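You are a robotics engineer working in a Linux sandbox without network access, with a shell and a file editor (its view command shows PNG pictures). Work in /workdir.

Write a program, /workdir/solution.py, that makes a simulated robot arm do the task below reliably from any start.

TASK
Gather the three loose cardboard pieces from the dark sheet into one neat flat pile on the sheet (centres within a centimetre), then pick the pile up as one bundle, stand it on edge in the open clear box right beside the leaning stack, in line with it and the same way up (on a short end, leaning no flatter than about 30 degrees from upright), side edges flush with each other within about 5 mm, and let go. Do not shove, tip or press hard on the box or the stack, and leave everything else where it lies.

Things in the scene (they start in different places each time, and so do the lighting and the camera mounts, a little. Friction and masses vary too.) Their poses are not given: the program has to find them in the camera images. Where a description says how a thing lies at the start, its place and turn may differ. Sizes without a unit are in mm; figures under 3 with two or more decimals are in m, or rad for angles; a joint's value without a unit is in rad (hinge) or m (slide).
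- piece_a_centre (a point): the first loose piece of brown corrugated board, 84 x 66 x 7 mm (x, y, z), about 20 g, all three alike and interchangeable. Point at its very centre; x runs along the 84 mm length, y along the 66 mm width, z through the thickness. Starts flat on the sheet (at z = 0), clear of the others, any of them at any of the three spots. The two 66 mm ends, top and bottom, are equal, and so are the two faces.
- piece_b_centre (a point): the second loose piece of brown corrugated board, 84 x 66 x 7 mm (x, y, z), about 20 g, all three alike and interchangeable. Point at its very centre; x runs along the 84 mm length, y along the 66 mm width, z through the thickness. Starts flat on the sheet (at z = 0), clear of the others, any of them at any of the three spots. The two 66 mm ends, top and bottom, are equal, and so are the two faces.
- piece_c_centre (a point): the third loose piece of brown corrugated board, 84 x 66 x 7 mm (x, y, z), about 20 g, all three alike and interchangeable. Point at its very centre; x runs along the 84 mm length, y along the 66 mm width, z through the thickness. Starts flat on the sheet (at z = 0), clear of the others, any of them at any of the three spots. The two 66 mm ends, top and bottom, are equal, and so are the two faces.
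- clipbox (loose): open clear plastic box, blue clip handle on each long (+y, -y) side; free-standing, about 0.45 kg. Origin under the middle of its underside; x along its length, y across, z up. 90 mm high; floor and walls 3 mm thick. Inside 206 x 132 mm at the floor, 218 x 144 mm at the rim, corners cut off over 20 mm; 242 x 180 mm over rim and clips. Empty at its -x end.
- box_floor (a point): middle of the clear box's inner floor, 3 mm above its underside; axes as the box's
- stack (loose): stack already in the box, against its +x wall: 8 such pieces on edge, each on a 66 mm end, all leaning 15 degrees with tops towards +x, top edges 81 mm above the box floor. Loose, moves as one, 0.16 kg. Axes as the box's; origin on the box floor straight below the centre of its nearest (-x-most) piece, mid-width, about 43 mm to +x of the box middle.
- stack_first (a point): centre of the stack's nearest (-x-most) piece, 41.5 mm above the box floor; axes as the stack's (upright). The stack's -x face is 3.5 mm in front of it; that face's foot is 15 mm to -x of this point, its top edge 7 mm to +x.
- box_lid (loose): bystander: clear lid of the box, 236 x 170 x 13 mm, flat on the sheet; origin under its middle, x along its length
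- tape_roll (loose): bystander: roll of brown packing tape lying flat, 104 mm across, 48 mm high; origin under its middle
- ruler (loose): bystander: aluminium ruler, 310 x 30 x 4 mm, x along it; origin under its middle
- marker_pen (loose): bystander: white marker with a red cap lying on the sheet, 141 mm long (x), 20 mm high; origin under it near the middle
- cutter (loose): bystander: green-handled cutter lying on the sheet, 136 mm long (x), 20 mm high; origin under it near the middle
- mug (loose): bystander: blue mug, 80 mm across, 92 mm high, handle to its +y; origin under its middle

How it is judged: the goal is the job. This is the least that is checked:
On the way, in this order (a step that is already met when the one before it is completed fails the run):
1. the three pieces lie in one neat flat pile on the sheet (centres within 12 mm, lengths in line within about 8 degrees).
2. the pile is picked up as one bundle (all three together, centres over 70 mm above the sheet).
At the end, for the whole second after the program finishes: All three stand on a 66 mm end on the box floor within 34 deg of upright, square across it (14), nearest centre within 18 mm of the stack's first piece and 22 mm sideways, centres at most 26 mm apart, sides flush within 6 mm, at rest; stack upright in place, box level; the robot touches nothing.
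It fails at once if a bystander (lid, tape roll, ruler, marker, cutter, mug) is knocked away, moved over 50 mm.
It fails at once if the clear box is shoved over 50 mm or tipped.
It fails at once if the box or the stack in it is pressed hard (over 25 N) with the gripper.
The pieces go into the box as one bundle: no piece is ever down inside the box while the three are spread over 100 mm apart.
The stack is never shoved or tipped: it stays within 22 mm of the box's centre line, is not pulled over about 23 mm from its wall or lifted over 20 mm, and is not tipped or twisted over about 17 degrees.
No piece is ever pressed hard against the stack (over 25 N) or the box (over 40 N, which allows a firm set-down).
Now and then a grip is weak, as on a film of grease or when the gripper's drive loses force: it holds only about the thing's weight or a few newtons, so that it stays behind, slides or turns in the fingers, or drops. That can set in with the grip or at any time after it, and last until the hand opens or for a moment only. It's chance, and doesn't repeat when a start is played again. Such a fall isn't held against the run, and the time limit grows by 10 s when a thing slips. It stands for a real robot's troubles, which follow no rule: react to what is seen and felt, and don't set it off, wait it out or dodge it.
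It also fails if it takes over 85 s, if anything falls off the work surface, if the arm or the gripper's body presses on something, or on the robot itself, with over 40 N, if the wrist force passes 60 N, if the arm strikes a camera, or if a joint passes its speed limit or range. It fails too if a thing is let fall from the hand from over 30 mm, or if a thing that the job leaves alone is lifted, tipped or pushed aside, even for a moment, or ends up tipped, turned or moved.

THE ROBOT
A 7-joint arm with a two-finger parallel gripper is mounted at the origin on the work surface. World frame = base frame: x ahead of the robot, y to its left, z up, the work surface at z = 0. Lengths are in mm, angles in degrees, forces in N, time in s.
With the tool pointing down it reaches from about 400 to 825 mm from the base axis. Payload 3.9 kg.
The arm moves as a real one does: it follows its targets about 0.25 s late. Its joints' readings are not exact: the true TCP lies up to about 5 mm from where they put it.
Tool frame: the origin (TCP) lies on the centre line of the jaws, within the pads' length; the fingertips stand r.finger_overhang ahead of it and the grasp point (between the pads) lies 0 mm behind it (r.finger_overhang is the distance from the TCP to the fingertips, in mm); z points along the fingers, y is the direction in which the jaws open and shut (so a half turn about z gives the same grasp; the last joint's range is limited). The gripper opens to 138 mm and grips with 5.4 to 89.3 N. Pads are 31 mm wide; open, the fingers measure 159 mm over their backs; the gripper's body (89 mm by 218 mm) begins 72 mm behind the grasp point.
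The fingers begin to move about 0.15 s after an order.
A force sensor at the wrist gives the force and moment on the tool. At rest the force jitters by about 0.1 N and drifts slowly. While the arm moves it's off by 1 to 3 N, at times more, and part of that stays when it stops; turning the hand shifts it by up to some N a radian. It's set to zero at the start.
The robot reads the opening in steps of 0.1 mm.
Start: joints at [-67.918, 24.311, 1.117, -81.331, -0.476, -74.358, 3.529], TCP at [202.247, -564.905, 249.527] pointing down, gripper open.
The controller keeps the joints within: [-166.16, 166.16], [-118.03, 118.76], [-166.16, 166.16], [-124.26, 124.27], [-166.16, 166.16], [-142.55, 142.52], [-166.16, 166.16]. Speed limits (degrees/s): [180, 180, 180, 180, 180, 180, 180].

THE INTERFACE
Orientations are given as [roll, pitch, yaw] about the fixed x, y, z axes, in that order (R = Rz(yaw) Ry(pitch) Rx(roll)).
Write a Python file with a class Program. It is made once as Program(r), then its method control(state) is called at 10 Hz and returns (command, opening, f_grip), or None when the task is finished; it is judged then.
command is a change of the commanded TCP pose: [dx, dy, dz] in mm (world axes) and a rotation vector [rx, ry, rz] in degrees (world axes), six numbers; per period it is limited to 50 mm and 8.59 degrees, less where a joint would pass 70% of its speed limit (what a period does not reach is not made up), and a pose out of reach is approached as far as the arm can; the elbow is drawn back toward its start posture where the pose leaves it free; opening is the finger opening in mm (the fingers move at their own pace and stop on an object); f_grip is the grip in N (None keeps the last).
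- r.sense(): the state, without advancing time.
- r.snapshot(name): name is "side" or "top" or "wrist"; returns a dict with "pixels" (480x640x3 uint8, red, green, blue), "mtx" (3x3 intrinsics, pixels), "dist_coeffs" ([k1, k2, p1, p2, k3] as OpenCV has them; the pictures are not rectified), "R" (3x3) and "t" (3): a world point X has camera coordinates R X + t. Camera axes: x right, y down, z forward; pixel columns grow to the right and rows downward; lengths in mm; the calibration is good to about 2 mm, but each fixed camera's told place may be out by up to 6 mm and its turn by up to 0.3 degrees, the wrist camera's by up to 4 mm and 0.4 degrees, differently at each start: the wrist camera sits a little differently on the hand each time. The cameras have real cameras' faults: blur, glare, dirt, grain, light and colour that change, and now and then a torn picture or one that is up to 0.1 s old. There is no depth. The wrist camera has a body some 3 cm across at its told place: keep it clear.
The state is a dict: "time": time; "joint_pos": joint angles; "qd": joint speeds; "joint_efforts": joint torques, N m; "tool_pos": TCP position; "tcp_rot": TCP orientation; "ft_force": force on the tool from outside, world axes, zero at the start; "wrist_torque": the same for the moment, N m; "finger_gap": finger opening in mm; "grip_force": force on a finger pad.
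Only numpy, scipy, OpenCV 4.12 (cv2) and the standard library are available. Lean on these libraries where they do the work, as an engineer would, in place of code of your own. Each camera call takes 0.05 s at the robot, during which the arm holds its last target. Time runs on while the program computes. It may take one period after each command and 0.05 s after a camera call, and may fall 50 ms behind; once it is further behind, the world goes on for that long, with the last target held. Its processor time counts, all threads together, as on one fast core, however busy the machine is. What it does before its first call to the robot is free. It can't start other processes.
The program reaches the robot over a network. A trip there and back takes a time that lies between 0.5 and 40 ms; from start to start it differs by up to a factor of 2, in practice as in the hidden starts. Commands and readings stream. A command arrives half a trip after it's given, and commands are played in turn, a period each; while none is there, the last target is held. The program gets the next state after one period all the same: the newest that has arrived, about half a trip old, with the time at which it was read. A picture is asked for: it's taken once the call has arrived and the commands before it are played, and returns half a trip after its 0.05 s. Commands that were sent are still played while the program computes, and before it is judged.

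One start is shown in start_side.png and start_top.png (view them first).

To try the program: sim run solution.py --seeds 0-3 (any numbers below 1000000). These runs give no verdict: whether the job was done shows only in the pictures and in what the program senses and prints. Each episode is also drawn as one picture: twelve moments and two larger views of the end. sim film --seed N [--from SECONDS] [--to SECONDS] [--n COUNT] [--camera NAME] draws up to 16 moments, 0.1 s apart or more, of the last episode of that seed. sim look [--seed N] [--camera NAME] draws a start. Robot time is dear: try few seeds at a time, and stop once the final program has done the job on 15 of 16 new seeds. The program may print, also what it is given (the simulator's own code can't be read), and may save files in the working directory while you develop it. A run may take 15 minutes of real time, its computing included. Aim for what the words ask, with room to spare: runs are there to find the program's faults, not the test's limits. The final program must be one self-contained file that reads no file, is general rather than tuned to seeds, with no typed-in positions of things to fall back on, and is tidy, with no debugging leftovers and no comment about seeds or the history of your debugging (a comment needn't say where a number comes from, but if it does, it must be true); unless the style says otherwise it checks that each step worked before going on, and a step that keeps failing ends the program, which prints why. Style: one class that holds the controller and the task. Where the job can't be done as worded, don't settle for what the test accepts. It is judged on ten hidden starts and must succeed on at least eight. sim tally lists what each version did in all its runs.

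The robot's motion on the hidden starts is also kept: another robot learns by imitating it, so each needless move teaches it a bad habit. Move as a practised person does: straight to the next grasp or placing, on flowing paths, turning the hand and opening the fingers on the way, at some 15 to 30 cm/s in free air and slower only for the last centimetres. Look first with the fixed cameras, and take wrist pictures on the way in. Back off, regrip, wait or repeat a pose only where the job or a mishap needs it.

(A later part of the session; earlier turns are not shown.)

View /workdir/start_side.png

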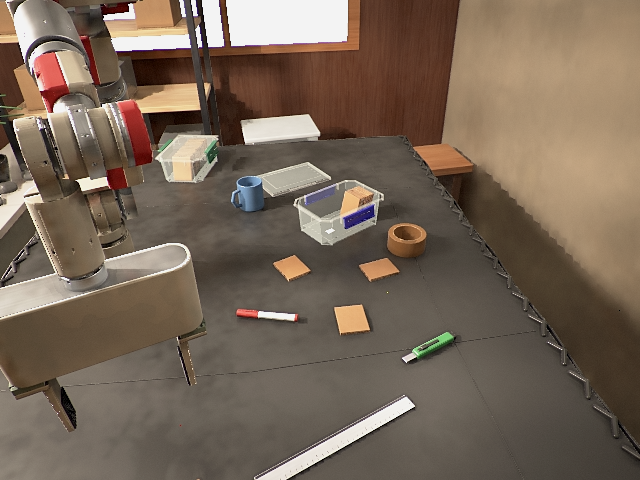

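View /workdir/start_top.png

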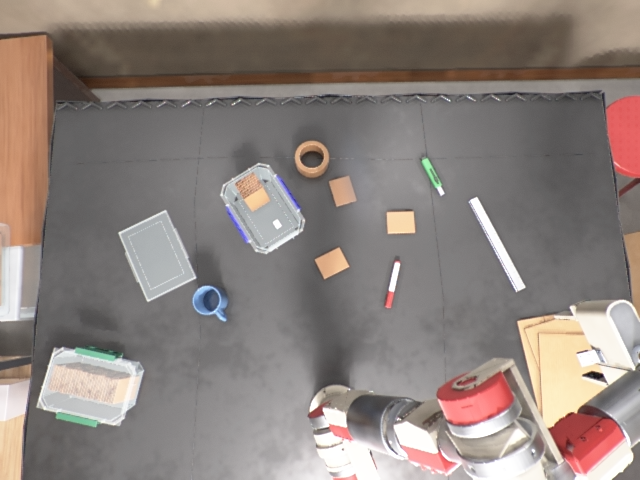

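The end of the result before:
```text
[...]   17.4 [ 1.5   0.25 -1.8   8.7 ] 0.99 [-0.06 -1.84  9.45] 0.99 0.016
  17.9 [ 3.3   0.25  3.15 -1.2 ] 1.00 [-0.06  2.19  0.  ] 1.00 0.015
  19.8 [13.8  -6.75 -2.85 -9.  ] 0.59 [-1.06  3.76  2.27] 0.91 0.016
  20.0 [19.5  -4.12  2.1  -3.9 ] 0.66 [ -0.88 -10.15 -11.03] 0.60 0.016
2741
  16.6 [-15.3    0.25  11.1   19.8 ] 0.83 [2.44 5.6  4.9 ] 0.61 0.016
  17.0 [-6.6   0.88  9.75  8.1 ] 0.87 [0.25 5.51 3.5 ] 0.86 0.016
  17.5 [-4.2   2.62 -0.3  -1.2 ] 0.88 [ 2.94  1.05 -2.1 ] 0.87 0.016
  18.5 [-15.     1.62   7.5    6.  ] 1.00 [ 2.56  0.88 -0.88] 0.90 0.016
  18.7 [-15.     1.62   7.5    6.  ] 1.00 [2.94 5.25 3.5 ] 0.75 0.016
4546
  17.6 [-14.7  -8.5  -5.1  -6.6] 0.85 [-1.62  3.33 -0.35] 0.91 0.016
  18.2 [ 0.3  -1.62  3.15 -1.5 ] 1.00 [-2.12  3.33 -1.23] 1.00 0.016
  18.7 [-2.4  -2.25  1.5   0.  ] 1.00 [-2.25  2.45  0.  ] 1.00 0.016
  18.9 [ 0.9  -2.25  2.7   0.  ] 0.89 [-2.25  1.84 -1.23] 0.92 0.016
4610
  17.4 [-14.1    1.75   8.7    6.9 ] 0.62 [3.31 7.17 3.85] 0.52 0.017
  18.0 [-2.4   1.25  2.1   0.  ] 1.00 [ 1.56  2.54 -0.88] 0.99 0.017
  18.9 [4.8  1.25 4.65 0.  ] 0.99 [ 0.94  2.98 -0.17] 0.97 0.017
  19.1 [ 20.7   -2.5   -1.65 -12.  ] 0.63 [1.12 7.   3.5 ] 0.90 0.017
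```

```bash
cd /workdir; python3 -m dev.tr 2741 9.6 13.6 | cut -c1-125; python3 -m dev.tr 303 10.8 14.6| cut -c1-125; python3 -m dev.show 303;  python3 -m dev.show 2741 0.1 15 m2.png
```

View /workdir/m.png

View /workdir/m2.png

```text
9.65 [ 483.  -225.5   16.4  -46.6   20. ] [ 0.4  2.4 -1. ] [-180.    20.2  -46.6] [ 1.2  1.7 10.5] 50 85.9 5.7 [-27.6  42.3  
9.75 [ 483.  -225.5   16.4  -46.6   20. ] [-1.1  1.2 -1. ] [179.8  20.3 -46.5] [-1.9 -0.6  8.8] 50 80.1 4.4 [-27.7  42.3   3.
9.85 [ 483.  -225.5   16.4  -46.6   20. ] [-1.7 -0.2 -1. ] [179.9  20.4 -46.7] [0.6 2.4 8.3] 50 65.8 27.7 [-27.9  42.3   3.1 
9.95 [ 483.  -225.5   16.4  -46.6   20. ] [-1.7 -0.2 -1. ] [179.8  20.3 -46.7] [-0.7 -0.1  8.2] 50 65.8 28.4 [-27.9  42.3   3
10.05 [ 483.  -225.5   25.1  -46.6   20. ] [-1.5 -0.3 -9.6] [179.9  20.3 -46.7] [-0.6  0.4  8.8] 50 66.0 10.5 [-28.   42.3   
10.15 [ 483.  -225.5   45.9  -46.6   20. ] [ -1.3  -0.3 -30.5] [179.9  20.3 -46.7] [-0.5 -0.   8.8] 50 66.0 5.0 [-28.   42.3 
10.25 [ 482.  -222.2   66.8  -46.4   20. ] [ -0.2  -3.6 -51.2] [179.9  20.3 -46.8] [ 0.1 -0.   2.3] 50 66.0 1.7 [-28.   42.3 
10.35 [ 478.9 -212.5   75.4  -46.    20. ] [  1.5 -12.6 -53.5] [179.8  20.6 -46.8] [-0.8  0.  -3. ] 50 65.8 25.0 [-28.1  41.9
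10.45 [ 474.1 -196.9   75.4  -45.2   20. ] [  7.  -28.7 -36.7] [179.9  20.3 -46.8] [ 0.1  0.1 -1.3] 50 65.8 25.0 [-28.1  40.5
10.55 [ 467.7 -176.4   75.4  -44.2   20. ] [ 12.2 -48.6 -19.7] [180.   20.1 -46.9] [-0.9  0.3 -0.3] 50 65.8 25.0 [-28.2  39. 
10.65 [ 460.1 -152.2   75.4  -43.    20. ] [ 19.5 -70.9  -7.2] [179.6  19.2 -46.5] [ 1.  -2.8  0. ] 50 65.8 25.0 [-27.5  37.6
10.75 [ 451.8 -125.6   75.4  -41.7   20. ] [ 22.3 -80.2  -2.1] [179.6  19.6 -45.5] [-0.8 -0.8  0.2] 50 65.8 25.0 [-26.4  36.3
10.90 [443.3 -98.2  75.4 -40.3  20. ] [ 26.2 -71.1   0.6] [-179.8   20.   -43.4] [ 0.5 -1.6 -0.4] 50 65.8 25.0 [-23.9  34.5  
11.00 [435.  -71.6  75.4 -39.   20. ] [ 30.2 -75.7   1.2] [-179.7   20.   -42.1] [ 1.1  0.7 -1. ] 50 65.8 25.0 [-22.1  33.4  
11.10 [427.4 -47.4  75.4 -37.8  20. ] [ 29.9 -80.8   1.6] [-179.7   20.   -41.4] [0.1 1.  0.2] 50 65.8 25.0 [-20.7  32.1   4.
11.20 [421.  -26.9  75.4 -36.8  20. ] [ 27.5 -80.8   1.8] [-179.9   19.9  -40.6] [ 0.3 -1.6 -1.6] 50 65.8 25.0 [ -18.9   30.8
11.30 [416.2 -11.3  75.4 -36.   20. ] [ 24.9 -71.3   2. ] [180.   19.8 -39.2] [ 0.  -0.6 -0.9] 50 65.8 25.0 [ -16.7   29.5   
11.40 [413.2  -1.6  75.4 -35.6  20. ] [ 21.2 -53.1   2.1] [-179.8   20.   -37.8] [ 0.1 -1.2 -1.3] 50 65.8 25.0 [ -14.2   28.4
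11.50 [412.1   1.7  75.4 -35.4  20. ] [ 15.9 -31.8   2.4] [-179.6   20.   -36.3] [ 0.1  2.3 -0.2] 50 65.8 25.0 [ -11.9   27.5
11.60 [412.5   1.5  74.  -35.4  20. ] [  9.6 -17.4   3.5] [-179.8   19.9  -35.7] [-1.2  0.  -0.4] 50 65.8 25.0 [ -10.4   26.8
11.70 [413.3   0.8  69.7 -35.3  20. ] [ 4.3 -7.1  7.1] [-179.8   20.   -35.4] [-0.6  0.5 -1.2] 50 65.8 25.0 [  -9.4   26.4   
11.86 [413.9  -0.4  63.2 -35.2  20. ] [ 0.4  0.8 12. ] [-179.9   20.   -35.2] [-0.5  0.2 -0.6] 50 65.8 25.0 [  -8.6   26.3   
12.01 [414.8  -1.7  55.2 -34.9  20. ] [-0.4  3.6 18.7] [-179.8   19.8  -35.2] [ 0.1 -0.  -0.6] 50 65.8 25.0 [  -8.4   26.3   
12.11 [416.5  -3.1  46.7 -34.8  20. ] [-1.4  3.9 24.9] [-179.8   19.7  -35.2] [-0.2  0.8 -0.4] 50 65.8 25.0 [  -8.3   26.4   
12.21 [418.6  -4.2  38.7 -34.8  20. ] [-3.5  3.9 27.1] [-179.8   19.7  -35.1] [-0.6 -0.4 -0.6] 50 65.8 25.0 [  -8.2   27.1   
12.31 [420.3  -5.2  32.2 -34.8  20. ] [-4.7  3.8 26. ] [-179.9   19.8  -35. ] [-0.4  0.2 -0.3] 50 65.8 25.0 [  -8.2   27.9   
12.41 [421.5  -5.8  27.9 -34.8  20. ] [-4.7  3.3 22.1] [-179.9   19.9  -34.9] [-0.6  0.5 -0.7] 50 65.8 25.0 [  -8.1   28.8   
12.51 [421.9  -6.   25.2 -34.8  20. ] [-3.9  2.4 16.9] [-180.    20.   -34.9] [ 0.   0.  -1.2] 50 65.8 25.0 [  -8.1   29.7   
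12.61 [421.9  -6.   24.  -34.8  20. ] [-3.1  1.5 11.4] [180.   20.1 -34.8] [-0.1  0.6 -1.4] 50 65.8 25.0 [  -8.1   30.5    5.
12.71 [421.9  -6.   22.8 -34.8  20. ] [-2.6  0.7  7.6] [179.9  20.1 -34.8] [ 0.2  0.2 -1.1] 50 65.8 25.0 [  -8.    31.1    5.
12.81 [421.9  -6.   21.6 -34.8  20. ] [-2.2  0.2  5.5] [179.9  20.1 -34.8] [-0.7  0.1 -1. ] 50 65.8 25.0 [  -8.    31.5    5.
12.91 [421.9  -6.   20.4 -34.8  20. ] [-1.9  0.2  4.5] [179.9  20.1 -34.8] [-0.2  0.  -0.5] 50 65.8 25.0 [  -7.9   31.7    4.
13.01 [421.9  -6.   25.3 -34.8  20. ] [-1.9  0.2 -1. ] [179.9  20.2 -34.8] [ 0.5 -0.  10.8] 50 65.8 25.0 [  -7.8   31.8    4.
13.11 [421.9  -6.   25.3 -34.8  20. ] [-1.9  0.2 -1. ] [179.9  20.2 -34.8] [ 2.7 -0.2 18. ] 85 65.8 25.0 [  -7.7   31.9    4.
13.21 [421.9  -6.   25.3 -34.8  20. ] [-1.9  0.2 -1. ] [179.9  20.2 -34.8] [ 1.7 -0.2 14.7] 85 65.8 25.0 [  -7.6   31.9    4.
13.31 [421.9  -6.   25.3 -34.8  20. ] [-1.6 -0.2 -2.4] [179.8  20.1 -34.8] [-3.  -0.3  3.5] 85 71.7 0.0 [  -7.5   32.     4.4
13.41 [422.2  -6.2  25.3 -34.8  20.7] [-1.4  0.1 -2.2] [179.9  20.  -34.8] [ 1.6  0.1 -1.4] 86 84.1 0.0 [  -7.5   31.9    4.3
13.57 [423.   -7.   25.3 -34.8  22.7] [-2.4  1.2 -1.6] [179.9  20.1 -34.8] [-0.2  0.3 -1. ] 86 85.9 0.0 [  -7.3   31.9    4.2
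10.88 [ 628.  -169.7   12.7    5.3    0. ] [ 0.5 -0.2 -1. ] [179.9  -0.    4.9] [-2.2 -1.3  4.6] 50 81.6 2.1 [-15.4  41.7   5
10.97 [ 628.  -169.7   12.7    5.3    0. ] [ 0.9 -1.3 -1. ] [180.   -0.2   4.9] [-2.3  0.4  3.8] 50 65.8 26.8 [-15.5  41.7   
11.07 [ 628.  -169.7   12.7    5.3    0. ] [ 0.7 -1.3 -1. ] [180.   -0.1   5.1] [-2.3 -0.8  2.8] 50 65.8 26.2 [-15.4  41.7   
11.18 [ 628.  -169.7   21.4    5.3    0. ] [ 0.3 -1.1 -9.6] [180.   -0.1   5.1] [-1.8 -1.   1.8] 50 66.0 6.7 [-15.3  41.7   4
11.28 [ 628.  -169.7   42.2    5.3    0. ] [ -0.2  -0.7 -30.4] [-180.     0.     5.2] [-1.9 -1.   1.2] 50 66.0 0.8 [-15.2  41
11.38 [ 624.5 -171.6   63.1    5.8    0. ] [  2.2   2.2 -50.9] [-179.9    0.2    5.2] [-2.  -0.8 -0.4] 50 66.0 0.7 [-15.1  41
11.47 [ 614.4 -177.2   71.7    7.1    0. ] [ 10.4   8.5 -54.7] [-179.7    0.6    5.3] [-2.6 -0.5 -1.9] 50 65.8 25.0 [-15.   4
11.57 [ 598.5 -186.1   71.7    9.2    0. ] [ 26.9  16.7 -38.4] [-179.8    0.4    5.5] [-1.7 -1.5 -0.5] 50 65.8 25.0 [-15.   4
11.68 [ 578.1 -197.5   71.7   11.9    0. ] [ 46.5  27.6 -20.5] [-180.     0.     6.2] [-1.6 -1.   0.2] 50 65.8 25.0 [-15.1  3
11.78 [ 554.8 -210.5   71.7   15.     0. ] [67.4 39.3 -6.5] [179.9  -0.6   7.7] [-0.   2.9  2. ] 50 65.8 25.0 [-15.4  37.3   
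11.94 [ 530.5 -224.    71.7   18.3    0. ] [64.7 34.7  1.3] [179.9   0.1  10. ] [-3.4 -1.1 -0.2] 50 65.8 25.0 [-17.5  35.2   
12.04 [ 507.3 -237.    71.7   21.3    0. ] [75.8 35.8  2.6] [179.7  -0.3  11.6] [-1.  -1.1 -0.7] 50 65.8 25.0 [-18.9  34.1   
12.14 [ 486.8 -248.3   71.7   24.1    0. ] [77.9 37.1  3.4] [179.6  -0.3  14.1] [-2.  -0.8  0.1] 50 65.8 25.0 [-20.3  32.8   
12.24 [ 470.9 -257.2   71.7   26.2    0. ] [73.7 36.   3.8] [179.6  -0.3  17.1] [-1.9 -1.6 -0.4] 50 65.8 25.0 [-22.   31.3   
12.34 [ 460.9 -262.8   71.7   27.5    0. ] [62.8 30.5  4. ] [179.6  -0.2  20.1] [-0.6 -1.4  0. ] 50 65.8 25.0 [-23.9  30.    
12.44 [ 457.4 -264.7   71.7   28.     0. ] [44.9 19.3  4.2] [179.6  -0.1  22.6] [-1.9 -1.5  0.2] 50 65.8 25.0 [ -26.    28.7 
12.54 [ 457.8 -264.5   70.3   28.     0. ] [23.7  6.4  5.8] [179.8   0.2  24.2] [-3.5 -1.5  0.6] 50 65.8 25.0 [ -28.    27.8 
12.64 [ 459.1 -263.9   66.    28.1    0. ] [ 7.3 -4.6 10.3] [179.7   0.4  25.3] [-4.2 -5.   0.4] 50 65.8 25.0 [ -29.1   27.1 
12.80 [ 461.2 -263.    59.5   28.2    0. ] [ 0.7 -3.6 14.8] [179.8   0.   27.2] [-3.5 -1.6 -0.1] 50 65.8 25.0 [ -29.7   26.8 
12.96 [ 463.7 -261.8   51.5   28.3    0. ] [ 0.3  2.2 20. ] [179.8  -0.2  28.5] [-1.6 -1.3 -0.5] 50 65.8 25.0 [ -29.2   26.8 
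13.06 [ 466.2 -260.3   43.    28.2    0. ] [-1.9 -0.  26.8] [179.7  -0.3  28.6] [-1.6 -1.8  0.1] 50 65.8 25.0 [ -29.2   26.9 
13.16 [ 468.6 -258.9   35.    28.1    0. ] [-5.6 -4.4 28.8] [179.7  -0.2  28.3] [-2.1 -0.9 -0.2] 50 65.8 25.0 [ -29.2   27.5 
13.26 [ 470.4 -257.7   28.5   28.1    0. ] [-8.1 -7.5 27.4] [179.8  -0.1  28. ] [-2.6 -1.4 -0.9] 50 65.8 25.0 [ -29.2   28.3 
13.36 [ 471.7 -256.9   24.2   28.1    0. ] [-8.1 -7.5 23.1] [179.9  -0.   27.8] [-3.2 -2.4 -0.2] 50 65.8 25.0 [ -28.9   29.2 
13.46 [ 472.1 -256.7   21.5   28.1    0. ] [-4.8 -3.9 17.7] [180.   -0.1  28. ] [-2.1 -1.2 -0.8] 50 65.8 25.0 [ -28.2   30.  
13.56 [ 472.1 -256.7   20.3   28.1    0. ] [-2.1 -0.7 12.1] [-180.    -0.    28.2] [-2.  -1.1 -0.7] 50 65.8 25.0 [ -27.6   30
13.66 [ 472.1 -256.7   19.1   28.1    0. ] [0.1 1.8 8.3] [-180.    -0.    28.4] [-2.2 -1.3 -0.4] 50 65.8 25.0 [ -27.1   31.2 
13.76 [ 472.1 -256.7   17.9   28.1    0. ] [1.4 3.3 6.1] [-180.    -0.    28.5] [-1.7 -0.5 -0.1] 50 65.8 25.0 [ -26.8   31.6 
13.86 [ 472.1 -256.7   16.7   28.1    0. ] [0.8 1.4 5.1] [180.   -0.   28.2] [-2.  -1.6 -0. ] 50 65.8 25.0 [ -26.8   31.8    
13.96 [ 472.1 -256.7   21.6   28.1    0. ] [ 0.2  0.3 -1. ] [180.   0.  28.] [-1.8 -1.2  5. ] 50 65.8 25.0 [ -26.7   32.     
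14.06 [ 472.1 -256.7   21.6   28.1    0. ] [ 0.2 -0.3 -1.3] [179.9   0.   27.8] [-2.3 -0.4 12.7] 85 65.8 25.0 [ -26.6   32.1 
14.16 [ 472.1 -256.7   21.6   28.1    0. ] [ 0.2 -0.3 -1.3] [179.9   0.   27.8] [-1.6 -1.1 11.5] 85 65.8 25.0 [ -26.5   32.1 
14.26 [ 472.1 -256.7   21.6   28.1    0. ] [ 0.4 -0.1 -2.4] [179.8  -0.1  27.8] [-2.  -1.4 -1.3] 85 70.3 0.0 [ -26.4   32.1  
14.36 [ 472.3 -256.6   21.7   28.1    0.6] [ 0.   0.  -1.7] [179.9  -0.1  27.9] [-2.  -1.7  1.8] 86 83.7 0.0 [ -26.3   32.1  
14.52 [ 472.7 -256.4   21.9   28.1    2.4] [-1.8  0.5 -2.5] [-180.    0.   28.] [-2.1 -1.1 -0.5] 86 85.9 0.0 [ -26.1   32.1
```

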